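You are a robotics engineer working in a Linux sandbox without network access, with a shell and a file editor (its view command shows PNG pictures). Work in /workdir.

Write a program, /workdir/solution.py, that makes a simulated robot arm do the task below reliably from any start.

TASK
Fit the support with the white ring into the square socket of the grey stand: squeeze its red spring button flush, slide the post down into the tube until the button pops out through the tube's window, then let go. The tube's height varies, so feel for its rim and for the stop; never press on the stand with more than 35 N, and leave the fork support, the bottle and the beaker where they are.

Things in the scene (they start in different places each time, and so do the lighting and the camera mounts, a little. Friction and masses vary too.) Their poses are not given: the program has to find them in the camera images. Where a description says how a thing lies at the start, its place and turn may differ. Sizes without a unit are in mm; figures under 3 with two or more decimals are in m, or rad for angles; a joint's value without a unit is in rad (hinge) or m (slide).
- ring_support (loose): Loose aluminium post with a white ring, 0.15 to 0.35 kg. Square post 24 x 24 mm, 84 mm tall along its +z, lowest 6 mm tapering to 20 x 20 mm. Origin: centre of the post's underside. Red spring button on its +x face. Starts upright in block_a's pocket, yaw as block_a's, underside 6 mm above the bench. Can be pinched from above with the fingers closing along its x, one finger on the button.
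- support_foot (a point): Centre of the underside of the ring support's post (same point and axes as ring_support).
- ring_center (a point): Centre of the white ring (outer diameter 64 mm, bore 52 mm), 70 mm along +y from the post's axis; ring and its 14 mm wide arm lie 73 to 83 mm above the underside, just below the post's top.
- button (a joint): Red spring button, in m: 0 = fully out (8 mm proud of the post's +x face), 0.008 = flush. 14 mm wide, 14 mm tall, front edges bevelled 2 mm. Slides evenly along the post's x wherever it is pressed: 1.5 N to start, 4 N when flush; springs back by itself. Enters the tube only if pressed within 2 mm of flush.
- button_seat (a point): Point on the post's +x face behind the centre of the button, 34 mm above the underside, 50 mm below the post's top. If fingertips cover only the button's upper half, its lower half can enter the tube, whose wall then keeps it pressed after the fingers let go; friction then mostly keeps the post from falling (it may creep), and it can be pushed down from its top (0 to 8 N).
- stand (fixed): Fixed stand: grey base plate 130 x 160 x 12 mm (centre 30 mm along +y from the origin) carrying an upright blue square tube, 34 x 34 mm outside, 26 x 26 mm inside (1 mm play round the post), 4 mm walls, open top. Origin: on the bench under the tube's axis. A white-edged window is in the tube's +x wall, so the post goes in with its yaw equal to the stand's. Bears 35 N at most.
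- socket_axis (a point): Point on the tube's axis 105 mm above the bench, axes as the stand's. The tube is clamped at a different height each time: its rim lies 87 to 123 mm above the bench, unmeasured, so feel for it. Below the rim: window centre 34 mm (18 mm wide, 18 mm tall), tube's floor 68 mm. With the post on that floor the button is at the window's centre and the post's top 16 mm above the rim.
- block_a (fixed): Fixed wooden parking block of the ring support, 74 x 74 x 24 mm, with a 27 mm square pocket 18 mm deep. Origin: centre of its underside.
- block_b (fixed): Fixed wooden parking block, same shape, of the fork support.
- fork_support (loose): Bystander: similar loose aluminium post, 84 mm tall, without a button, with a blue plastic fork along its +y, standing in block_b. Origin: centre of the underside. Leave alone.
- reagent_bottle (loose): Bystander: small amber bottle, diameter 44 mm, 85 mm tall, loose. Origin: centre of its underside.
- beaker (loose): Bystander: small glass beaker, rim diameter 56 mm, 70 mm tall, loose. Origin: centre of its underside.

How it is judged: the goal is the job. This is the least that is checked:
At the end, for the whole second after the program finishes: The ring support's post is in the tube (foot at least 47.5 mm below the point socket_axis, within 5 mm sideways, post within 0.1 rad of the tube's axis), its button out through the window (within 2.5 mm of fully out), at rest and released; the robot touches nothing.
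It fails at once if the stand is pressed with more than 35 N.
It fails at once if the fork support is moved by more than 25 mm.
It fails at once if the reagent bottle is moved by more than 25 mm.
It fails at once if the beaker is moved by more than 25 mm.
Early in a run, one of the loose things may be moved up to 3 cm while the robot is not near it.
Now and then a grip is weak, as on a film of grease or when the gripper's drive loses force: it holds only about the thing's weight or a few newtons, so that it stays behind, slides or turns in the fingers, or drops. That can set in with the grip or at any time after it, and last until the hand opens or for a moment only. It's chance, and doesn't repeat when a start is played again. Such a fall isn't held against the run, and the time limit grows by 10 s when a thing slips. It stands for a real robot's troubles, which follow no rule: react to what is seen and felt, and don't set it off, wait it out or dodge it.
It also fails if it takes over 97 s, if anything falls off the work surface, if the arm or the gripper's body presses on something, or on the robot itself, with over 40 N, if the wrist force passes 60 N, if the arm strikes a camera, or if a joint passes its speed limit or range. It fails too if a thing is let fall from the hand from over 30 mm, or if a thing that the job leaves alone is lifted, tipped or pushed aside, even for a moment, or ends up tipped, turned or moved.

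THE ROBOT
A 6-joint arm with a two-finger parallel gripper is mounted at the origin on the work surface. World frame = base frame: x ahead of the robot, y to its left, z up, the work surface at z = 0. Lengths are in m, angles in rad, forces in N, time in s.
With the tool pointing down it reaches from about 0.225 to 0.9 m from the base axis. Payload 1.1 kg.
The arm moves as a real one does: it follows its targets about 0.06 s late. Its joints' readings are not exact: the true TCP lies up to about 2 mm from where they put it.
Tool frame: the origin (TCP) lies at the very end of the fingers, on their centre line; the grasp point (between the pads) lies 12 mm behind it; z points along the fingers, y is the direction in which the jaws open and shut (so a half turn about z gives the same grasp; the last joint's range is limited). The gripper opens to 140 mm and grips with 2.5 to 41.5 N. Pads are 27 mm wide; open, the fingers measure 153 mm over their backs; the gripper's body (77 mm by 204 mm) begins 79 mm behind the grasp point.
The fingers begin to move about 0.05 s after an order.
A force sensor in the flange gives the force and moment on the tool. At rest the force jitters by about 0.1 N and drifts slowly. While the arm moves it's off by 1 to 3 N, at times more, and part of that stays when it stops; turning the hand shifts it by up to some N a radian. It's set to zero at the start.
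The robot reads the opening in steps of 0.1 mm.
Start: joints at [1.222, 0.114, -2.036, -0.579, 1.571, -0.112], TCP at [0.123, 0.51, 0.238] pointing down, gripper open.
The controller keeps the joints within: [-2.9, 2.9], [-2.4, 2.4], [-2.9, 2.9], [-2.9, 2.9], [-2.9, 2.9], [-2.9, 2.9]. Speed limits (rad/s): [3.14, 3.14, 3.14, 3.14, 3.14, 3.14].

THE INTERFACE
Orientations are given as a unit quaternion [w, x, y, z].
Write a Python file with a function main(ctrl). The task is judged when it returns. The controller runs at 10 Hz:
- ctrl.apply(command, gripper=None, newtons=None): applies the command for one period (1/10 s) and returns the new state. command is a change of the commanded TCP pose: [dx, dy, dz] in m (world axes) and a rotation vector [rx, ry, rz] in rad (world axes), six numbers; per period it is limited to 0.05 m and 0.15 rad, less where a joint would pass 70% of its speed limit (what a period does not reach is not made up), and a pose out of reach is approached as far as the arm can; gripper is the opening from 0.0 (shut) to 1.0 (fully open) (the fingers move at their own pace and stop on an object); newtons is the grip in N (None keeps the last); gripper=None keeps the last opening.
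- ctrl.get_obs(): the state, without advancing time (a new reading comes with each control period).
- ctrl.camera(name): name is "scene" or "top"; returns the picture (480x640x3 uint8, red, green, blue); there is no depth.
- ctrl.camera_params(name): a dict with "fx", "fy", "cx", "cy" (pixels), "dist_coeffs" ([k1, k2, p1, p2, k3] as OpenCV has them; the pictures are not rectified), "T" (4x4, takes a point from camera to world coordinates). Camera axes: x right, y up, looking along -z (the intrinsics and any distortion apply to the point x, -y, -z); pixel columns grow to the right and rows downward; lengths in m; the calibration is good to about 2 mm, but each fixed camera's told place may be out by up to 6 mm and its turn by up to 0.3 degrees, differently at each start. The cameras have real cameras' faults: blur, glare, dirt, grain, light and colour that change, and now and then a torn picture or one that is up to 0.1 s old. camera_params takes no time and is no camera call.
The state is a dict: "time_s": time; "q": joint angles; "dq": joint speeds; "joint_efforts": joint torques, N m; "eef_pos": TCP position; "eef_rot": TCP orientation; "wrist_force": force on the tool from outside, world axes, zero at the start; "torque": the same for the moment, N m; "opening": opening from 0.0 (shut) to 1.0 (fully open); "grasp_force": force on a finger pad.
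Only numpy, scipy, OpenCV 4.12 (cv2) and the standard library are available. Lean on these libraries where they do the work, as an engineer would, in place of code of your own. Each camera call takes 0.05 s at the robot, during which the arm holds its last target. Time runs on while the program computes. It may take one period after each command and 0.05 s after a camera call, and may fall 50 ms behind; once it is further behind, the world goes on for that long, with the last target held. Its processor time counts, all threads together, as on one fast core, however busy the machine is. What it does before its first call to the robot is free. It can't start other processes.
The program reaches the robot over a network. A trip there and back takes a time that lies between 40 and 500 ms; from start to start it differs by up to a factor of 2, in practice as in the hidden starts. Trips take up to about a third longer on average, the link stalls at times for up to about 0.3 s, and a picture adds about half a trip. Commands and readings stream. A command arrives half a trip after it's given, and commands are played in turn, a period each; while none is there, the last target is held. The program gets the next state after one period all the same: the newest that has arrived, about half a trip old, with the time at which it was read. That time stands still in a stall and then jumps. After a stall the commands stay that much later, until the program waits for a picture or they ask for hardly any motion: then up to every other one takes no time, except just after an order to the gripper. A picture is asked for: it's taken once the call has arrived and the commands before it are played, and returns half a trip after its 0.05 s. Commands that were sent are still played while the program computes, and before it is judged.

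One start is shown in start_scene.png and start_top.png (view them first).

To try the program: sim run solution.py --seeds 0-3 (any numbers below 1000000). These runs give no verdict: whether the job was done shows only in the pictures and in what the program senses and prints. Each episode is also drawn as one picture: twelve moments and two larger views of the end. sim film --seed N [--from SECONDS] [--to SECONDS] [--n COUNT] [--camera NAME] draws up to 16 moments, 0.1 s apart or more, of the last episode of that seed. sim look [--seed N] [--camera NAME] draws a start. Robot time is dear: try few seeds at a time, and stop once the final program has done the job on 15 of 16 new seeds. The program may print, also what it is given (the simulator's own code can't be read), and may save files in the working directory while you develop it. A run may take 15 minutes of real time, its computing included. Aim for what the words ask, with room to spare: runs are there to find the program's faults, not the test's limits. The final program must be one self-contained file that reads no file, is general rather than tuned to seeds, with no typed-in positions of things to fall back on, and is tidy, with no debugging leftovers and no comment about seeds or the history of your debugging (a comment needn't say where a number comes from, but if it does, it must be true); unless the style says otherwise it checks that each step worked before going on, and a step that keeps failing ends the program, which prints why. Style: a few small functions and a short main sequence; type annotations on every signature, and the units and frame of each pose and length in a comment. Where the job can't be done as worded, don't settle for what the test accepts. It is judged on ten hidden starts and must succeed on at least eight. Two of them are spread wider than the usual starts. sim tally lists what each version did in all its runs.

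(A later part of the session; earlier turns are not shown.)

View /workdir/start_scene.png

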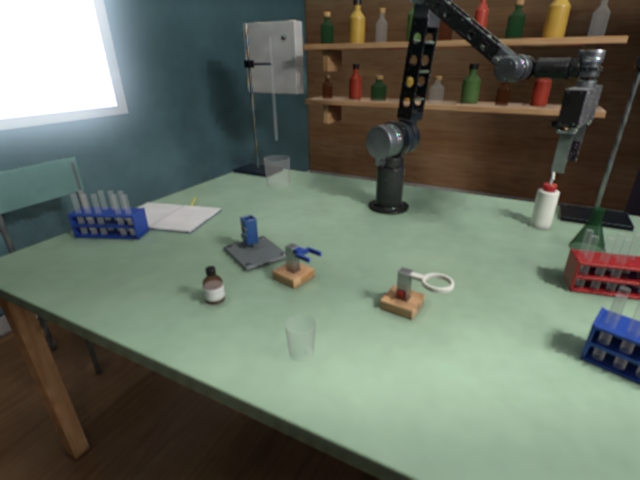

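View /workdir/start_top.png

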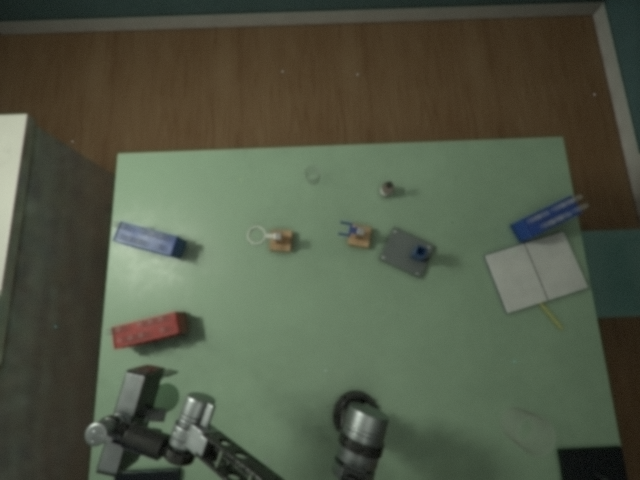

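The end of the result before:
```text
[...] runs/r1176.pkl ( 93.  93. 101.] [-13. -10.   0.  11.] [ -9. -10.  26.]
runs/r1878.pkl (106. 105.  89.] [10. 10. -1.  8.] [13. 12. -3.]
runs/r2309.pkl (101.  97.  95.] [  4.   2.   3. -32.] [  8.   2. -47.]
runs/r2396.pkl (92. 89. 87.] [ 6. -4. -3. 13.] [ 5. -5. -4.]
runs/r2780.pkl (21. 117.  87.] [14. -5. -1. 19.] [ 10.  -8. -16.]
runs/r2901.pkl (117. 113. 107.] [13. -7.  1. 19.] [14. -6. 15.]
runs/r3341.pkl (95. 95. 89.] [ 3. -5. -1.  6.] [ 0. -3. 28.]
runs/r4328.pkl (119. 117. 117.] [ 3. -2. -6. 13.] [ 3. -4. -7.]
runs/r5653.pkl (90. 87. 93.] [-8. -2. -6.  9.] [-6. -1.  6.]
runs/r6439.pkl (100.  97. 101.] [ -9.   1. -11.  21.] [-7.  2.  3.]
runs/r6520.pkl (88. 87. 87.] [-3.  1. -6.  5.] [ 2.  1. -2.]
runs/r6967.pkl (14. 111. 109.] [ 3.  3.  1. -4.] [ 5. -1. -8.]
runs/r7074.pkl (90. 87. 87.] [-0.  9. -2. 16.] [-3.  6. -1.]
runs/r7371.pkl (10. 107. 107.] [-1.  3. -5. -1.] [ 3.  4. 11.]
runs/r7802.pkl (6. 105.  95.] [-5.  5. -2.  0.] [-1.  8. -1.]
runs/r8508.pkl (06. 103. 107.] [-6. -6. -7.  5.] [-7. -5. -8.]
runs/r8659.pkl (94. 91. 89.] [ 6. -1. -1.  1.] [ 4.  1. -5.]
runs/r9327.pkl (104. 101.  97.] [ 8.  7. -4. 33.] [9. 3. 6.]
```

```bash
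cd /workdir; sim run solution.py --seeds 100-107 | grep -v "printed:" | sed 's/(forces smoothed.*limit)//'; sim tally | tail -2
```

```text
seed 100: ran (52.27 s, 3.31 s of it while the program computed)
  peaks : {'wrist_N': 11.67, 'joint_speed': 0.54}
    The ring support is at the tube's stop and released.
seed 101: ran (61.3 s, 3.34 s of it while the program computed)
  peaks : {'wrist_N': 14.09, 'joint_speed': 0.52}
    The ring support is at the tube's stop and released.
seed 102: ran (54.66 s, 3.27 s of it while the program computed)
  peaks : {'wrist_N': 12.9, 'joint_speed': 0.42}
    The ring support is at the tube's stop and released.
seed 103: ran (60.28 s, 3.06 s of it while the program computed)
  peaks : {'wrist_N': 12.09, 'joint_speed': 0.42}
    The ring support is at the tube's stop and released.
seed 104: ran (54.46 s, 3.23 s of it while the program computed)
  peaks : {'wrist_N': 16.75, 'joint_speed': 0.46}
    The ring support is at the tube's stop and released.
seed 105: ran (54.68 s, 3.07 s of it while the program computed)
  peaks : {'wrist_N': 15.72, 'joint_speed': 0.52}
    The ring support is at the tube's stop and released.
seed 106: ran (51.7 s, 3.21 s of it while the program computed)
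  peaks : {'wrist_N': 10.27, 'joint_speed': 0.57}
    The ring support is at the tube's stop and released.
seed 107: ran (53.87 s, 3.17 s of it while the program computed)
  peaks : {'wrist_N': 16.67, 'joint_speed': 0.46}
    The ring support is at the tube's stop and released.
seed 100 drawn, picture: /workdir/pics/film_45_100.png
seed 101 drawn, picture: /workdir/pics/film_45_101.png
seed 102 drawn, picture: /workdir/pics/film_45_102.png
seed 103 drawn, picture: /workdir/pics/film_45_103.png
seed 104 drawn, picture: /workdir/pics/film_45_104.png
seed 105 drawn, picture: /workdir/pics/film_45_105.png
seed 106 drawn, picture: /workdir/pics/film_45_106.png
seed 107 drawn, picture: /workdir/pics/film_45_107.png
8 run
version 13, inj_flip.py: 1 runs, on seeds 11; peak wrist force 14 N, highest fall 0 mm, largest shift of a thing to be left alone 0 mm
version 14, solution.py as it stands: 8 runs, on seeds 100-107; peak wrist force 17 N, highest fall 4 mm, largest shift of a thing to be left alone 0 mm
```

```bash
cd /workdir; sim run solution.py --seeds 108-115 | grep -v "printed:" | sed 's/(forces smoothed.*limit)//' | grep -v drawn; sim tally | tail -1
cat > ends.py <<'E'
import cv2,glob,numpy as np
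T=[]
for s in range(100,116):
    im=cv2.imread(sorted(glob.glob(f'pics/film_*_{s}.png'))[-1])[675:,600:][150:330,120:500]
    im=cv2.resize(im,None,fx=2.2,fy=2.2,interpolation=cv2.INTER_CUBIC);cv2.putText(im,str(s),(5,25),0,.9,(0,255,255),2);T.append(im)
for n,k in(('a',0),('b',8)): cv2.imwrite(f'pics/{n}.png',np.vstack([np.hstack(T[i:i+2]) for i in range(k,k+8,2)]))
E
python3 ends.py
```

View /workdir/pics/a.png

View /workdir/pics/b.png

```text
seed 108: ran (58.79 s, 3.32 s of it while the program computed)
  peaks : {'wrist_N': 16.82, 'joint_speed': 0.49}
    The ring support is at the tube's stop and released.
seed 109: ran (61.55 s, 3.63 s of it while the program computed)
  peaks : {'wrist_N': 16.97, 'joint_speed': 0.58}
    The ring support is at the tube's stop and released.
seed 110: ran (66.71 s, 3.61 s of it while the program computed)
  peaks : {'wrist_N': 17.65, 'joint_speed': 0.55}
    The support has slid 13 mm and turned -0.01 rad in the fingers.
    The support has slid 15 mm and turned -0.01 rad in the fingers.
    The button is not in the tube; gripping again.
    Stopped: the fingers closed to 35.7 mm on a thing of 24 mm.
seed 111: ran (61.05 s, 3.15 s of it while the program computed)
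  peaks : {'wrist_N': 17.0, 'joint_speed': 0.57}
    The ring support is at the tube's stop and released.
seed 112: ran (81.56 s, 3.47 s of it while the program computed)
  peaks : {'wrist_N': 14.33, 'joint_speed': 0.44}
    The ring support is at the tube's stop and released.
seed 113: ran (52.52 s, 2.65 s of it while the program computed)
  peaks : {'wrist_N': 17.16, 'joint_speed': 0.52}
    The ring support is at the tube's stop and released.
seed 114: ran (54.56 s, 2.98 s of it while the program computed)
  peaks : {'wrist_N': 16.12, 'joint_speed': 0.49}
    The ring support is at the tube's stop and released.
seed 115: ran (51.48 s, 3.09 s of it while the program computed)
  peaks : {'wrist_N': 15.81, 'joint_speed': 0.5}
    The ring support is at the tube's stop and released.
8 run
version 14, solution.py as it stands: 16 runs, on seeds 100-115; peak wrist force 18 N, highest fall 5 mm, largest shift of a thing to be left alone 0 mm
```

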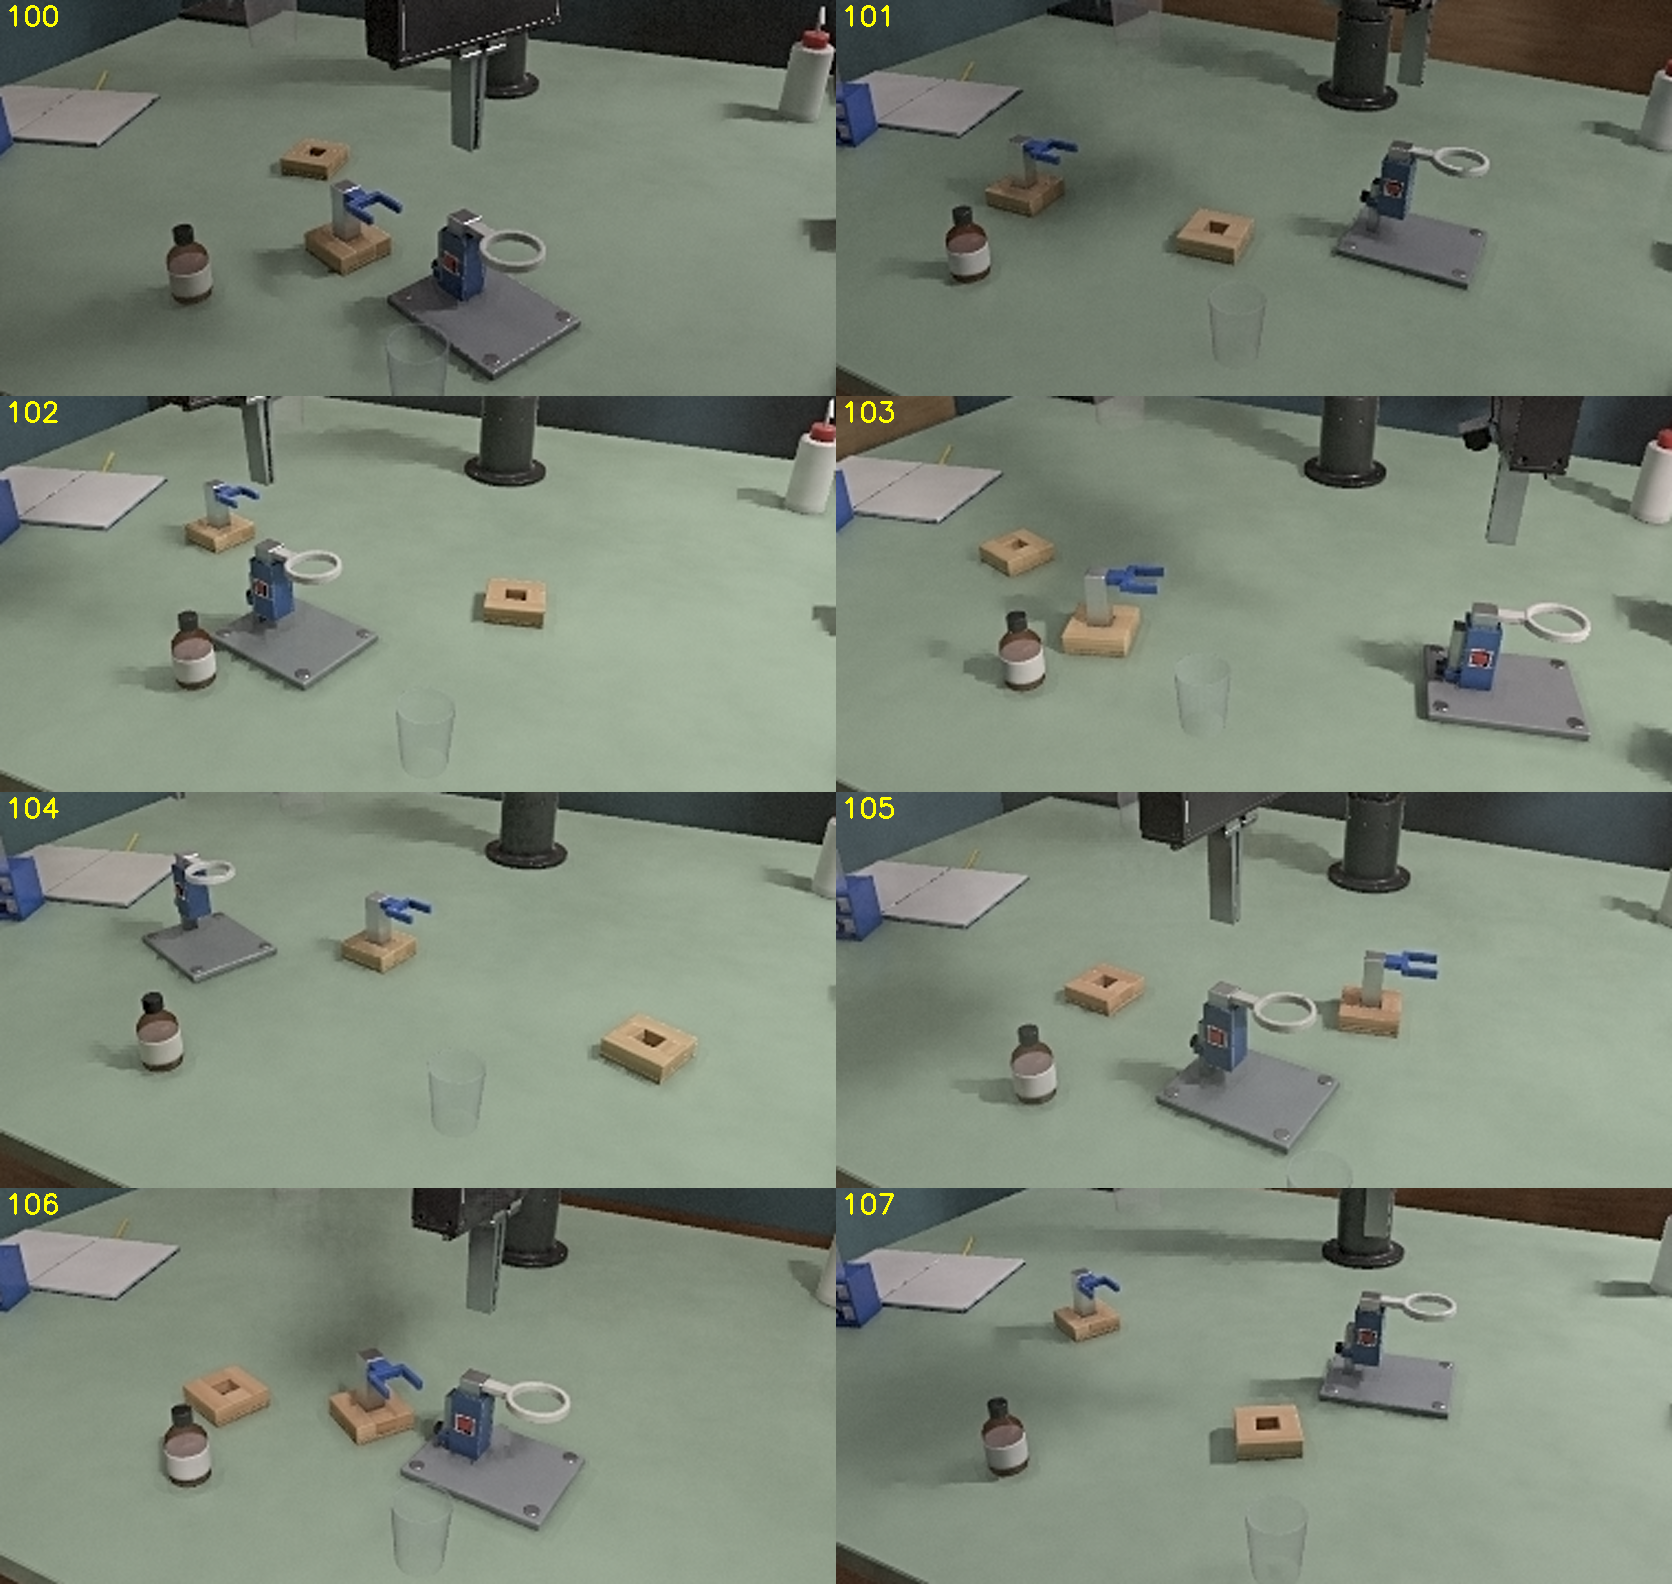

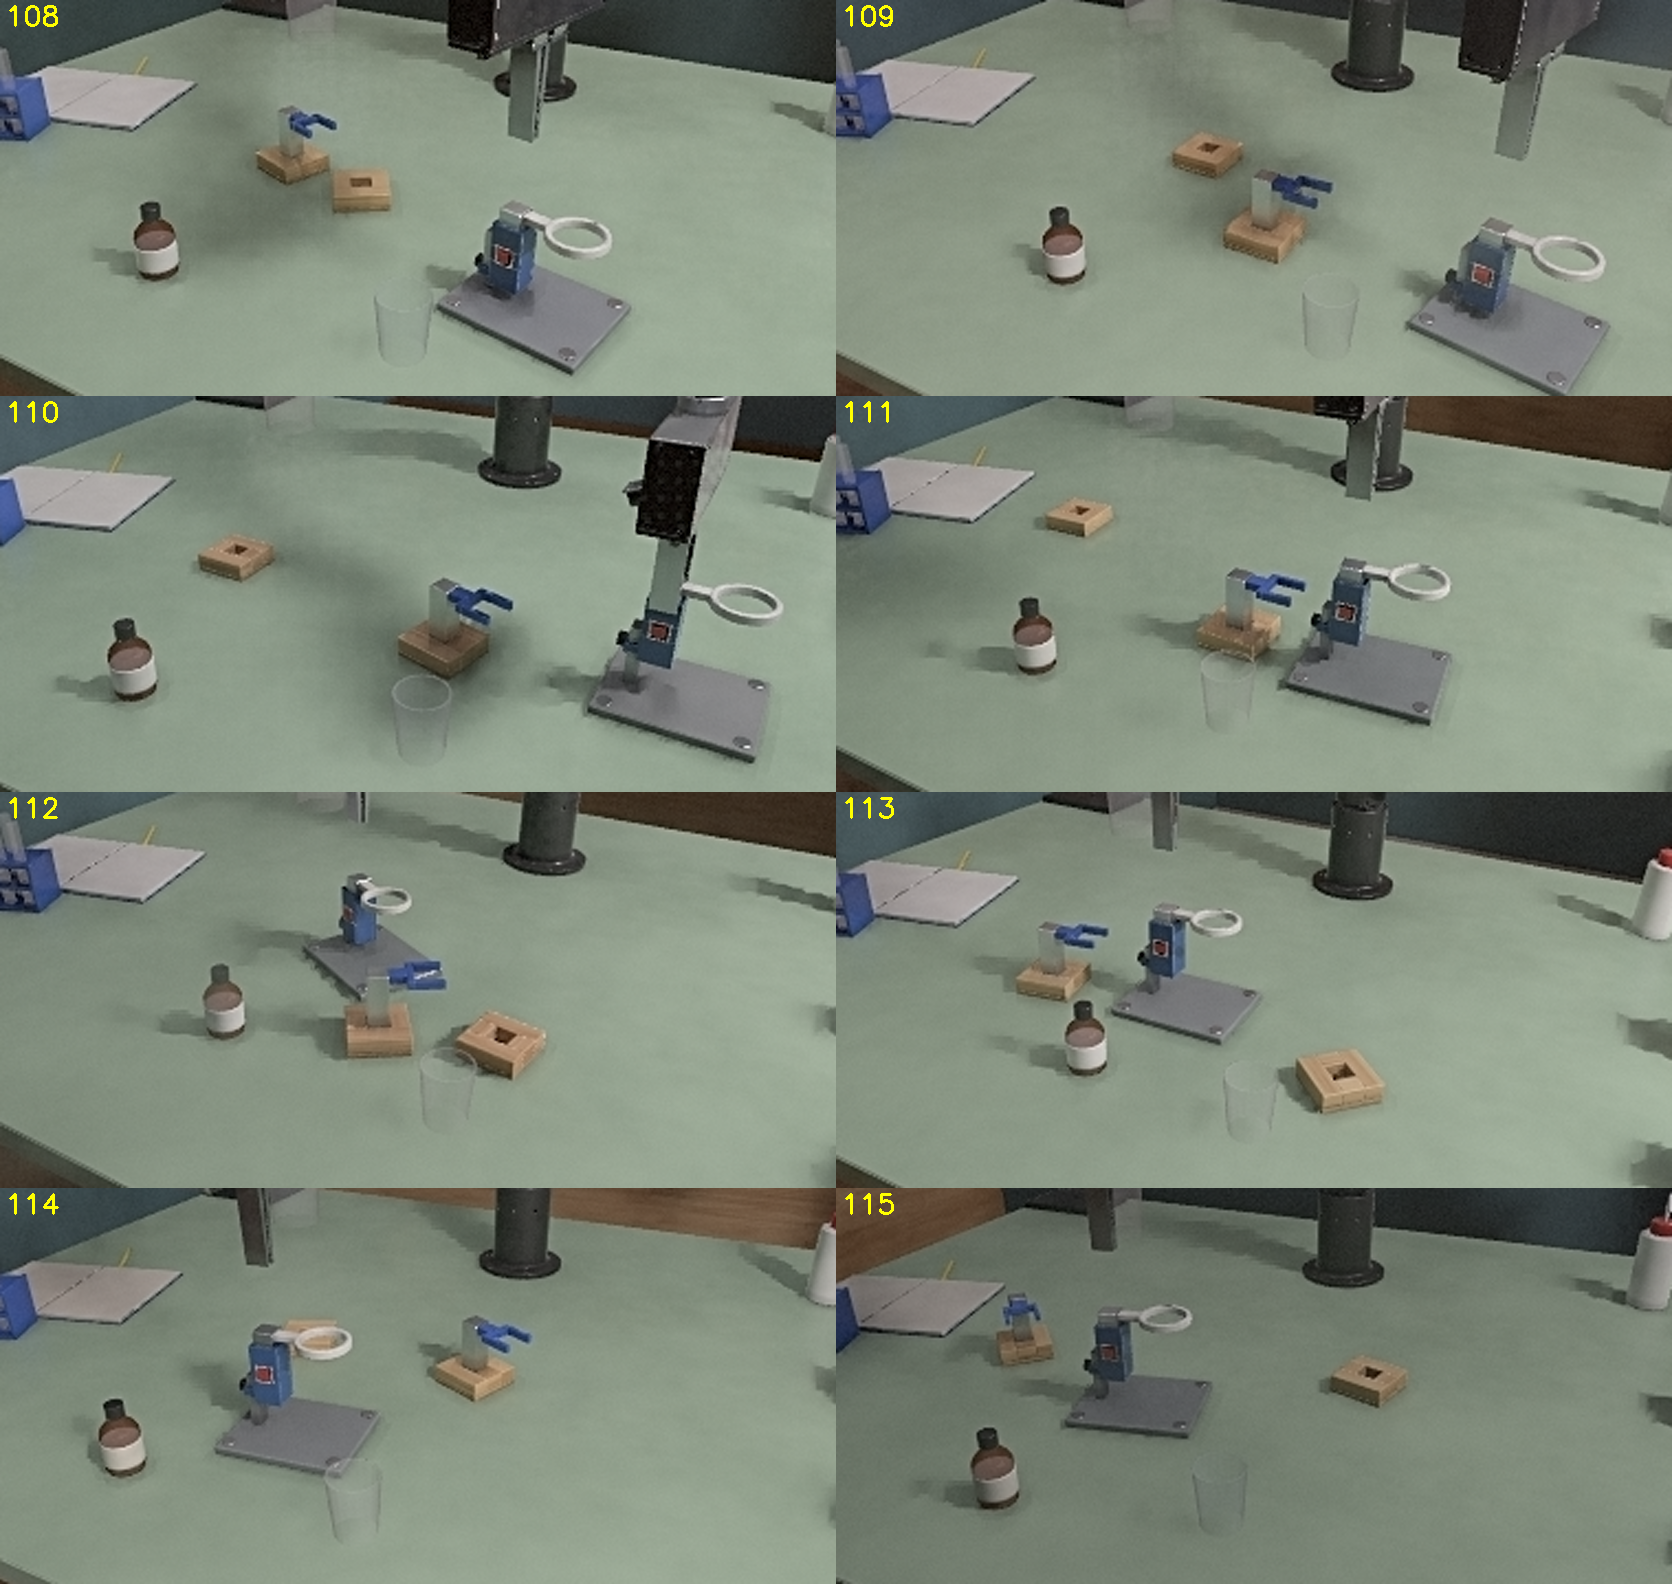

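```bash
cd /workdir; sim film --seed 110 --from 52 --to 66.6 --n 16 --camera scene; sim film --seed 112 --from 36 --to 81 --n 16 --camera scene; python3 - <<'E'
import cv2,glob
for s in(110,112):
    f=sorted(glob.glob(f'pics/part_*_{s}.png'))[-1];print(f,cv2.imread(f).shape)
import numpy as np
out=[]
for s,(x0,y0) in((110,(190,70)),(112,(105,55))):
    im=cv2.imread(sorted(glob.glob(f'pics/part_*_{s}.png'))[-1]);h,w=im.shape[0]//4,im.shape[1]//4
    T=[np.vstack([cv2.resize(im[r*h:r*h+14,c*w:c*w+70],(210,42)),cv2.resize(im[r*h+y0:r*h+y0+90,c*w+x0:c*w+x0+70],(210,270),interpolation=cv2.INTER_CUBIC)]) for r in range(4) for c in range(4)]
    out+= [np.hstack(T[:8]),np.hstack(T[8:])]
cv2.imwrite('pics/a.png',np.vstack(out))
E
grep -n "print(\|seed" solution.py
```

View /workdir/pics/a.png

```text
picture: /workdir/pics/part_2_110.png
picture: /workdir/pics/part_3_112.png
pics/part_2_110.png (900, 1200, 3)
pics/part_3_112.png (900, 1200, 3)
531:        print(f"The support has slid {1000 * slip[0]:.0f} mm and turned {slip[1]:.2f} rad in the fingers.")
557:        print("The grip is weak; gripping again.")
589:        print("The post caught on the rim; trying beside that spot.")
622:            print("The support slipped out of the fingers; looking for it.")
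652:        print("The button is not in the tube; gripping again.")
677:        print("The ring support is at the tube's stop and released.")
679:        print(f"Stopped: {failure}.")
```

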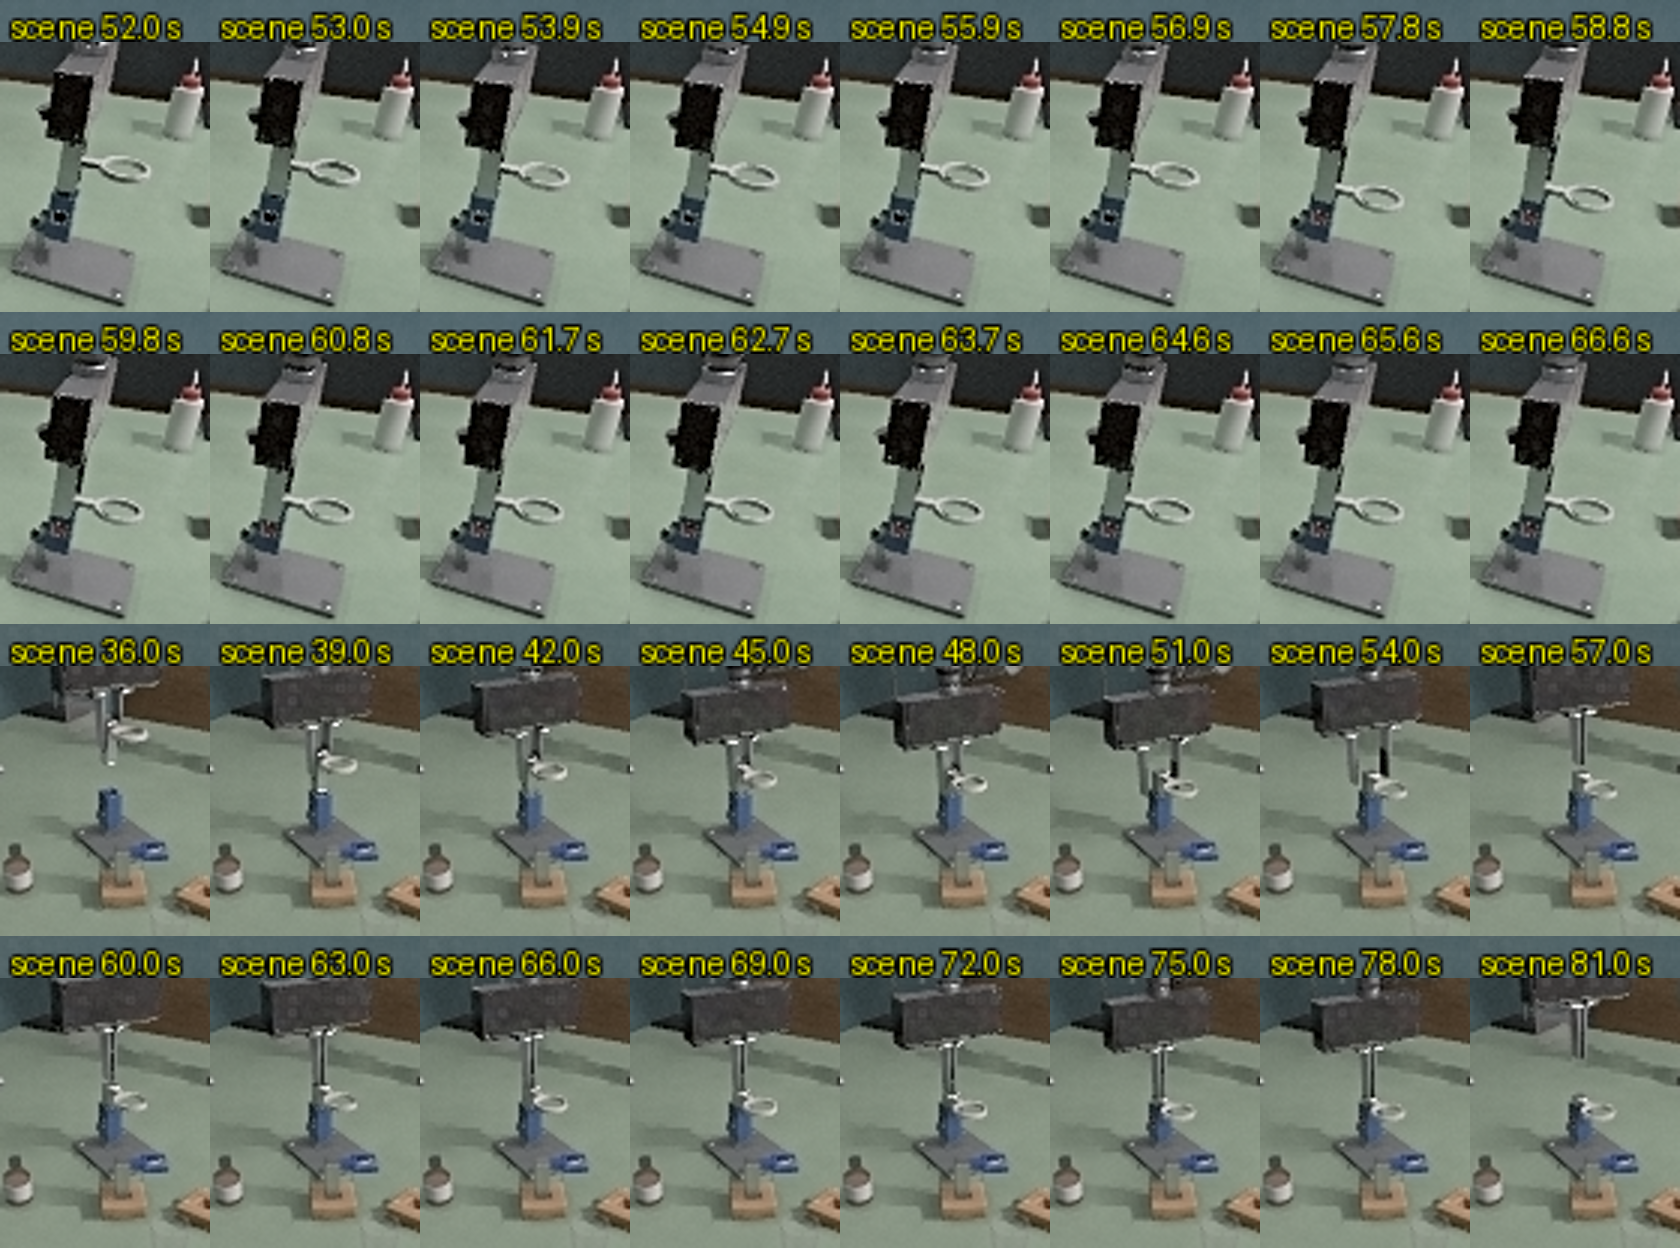

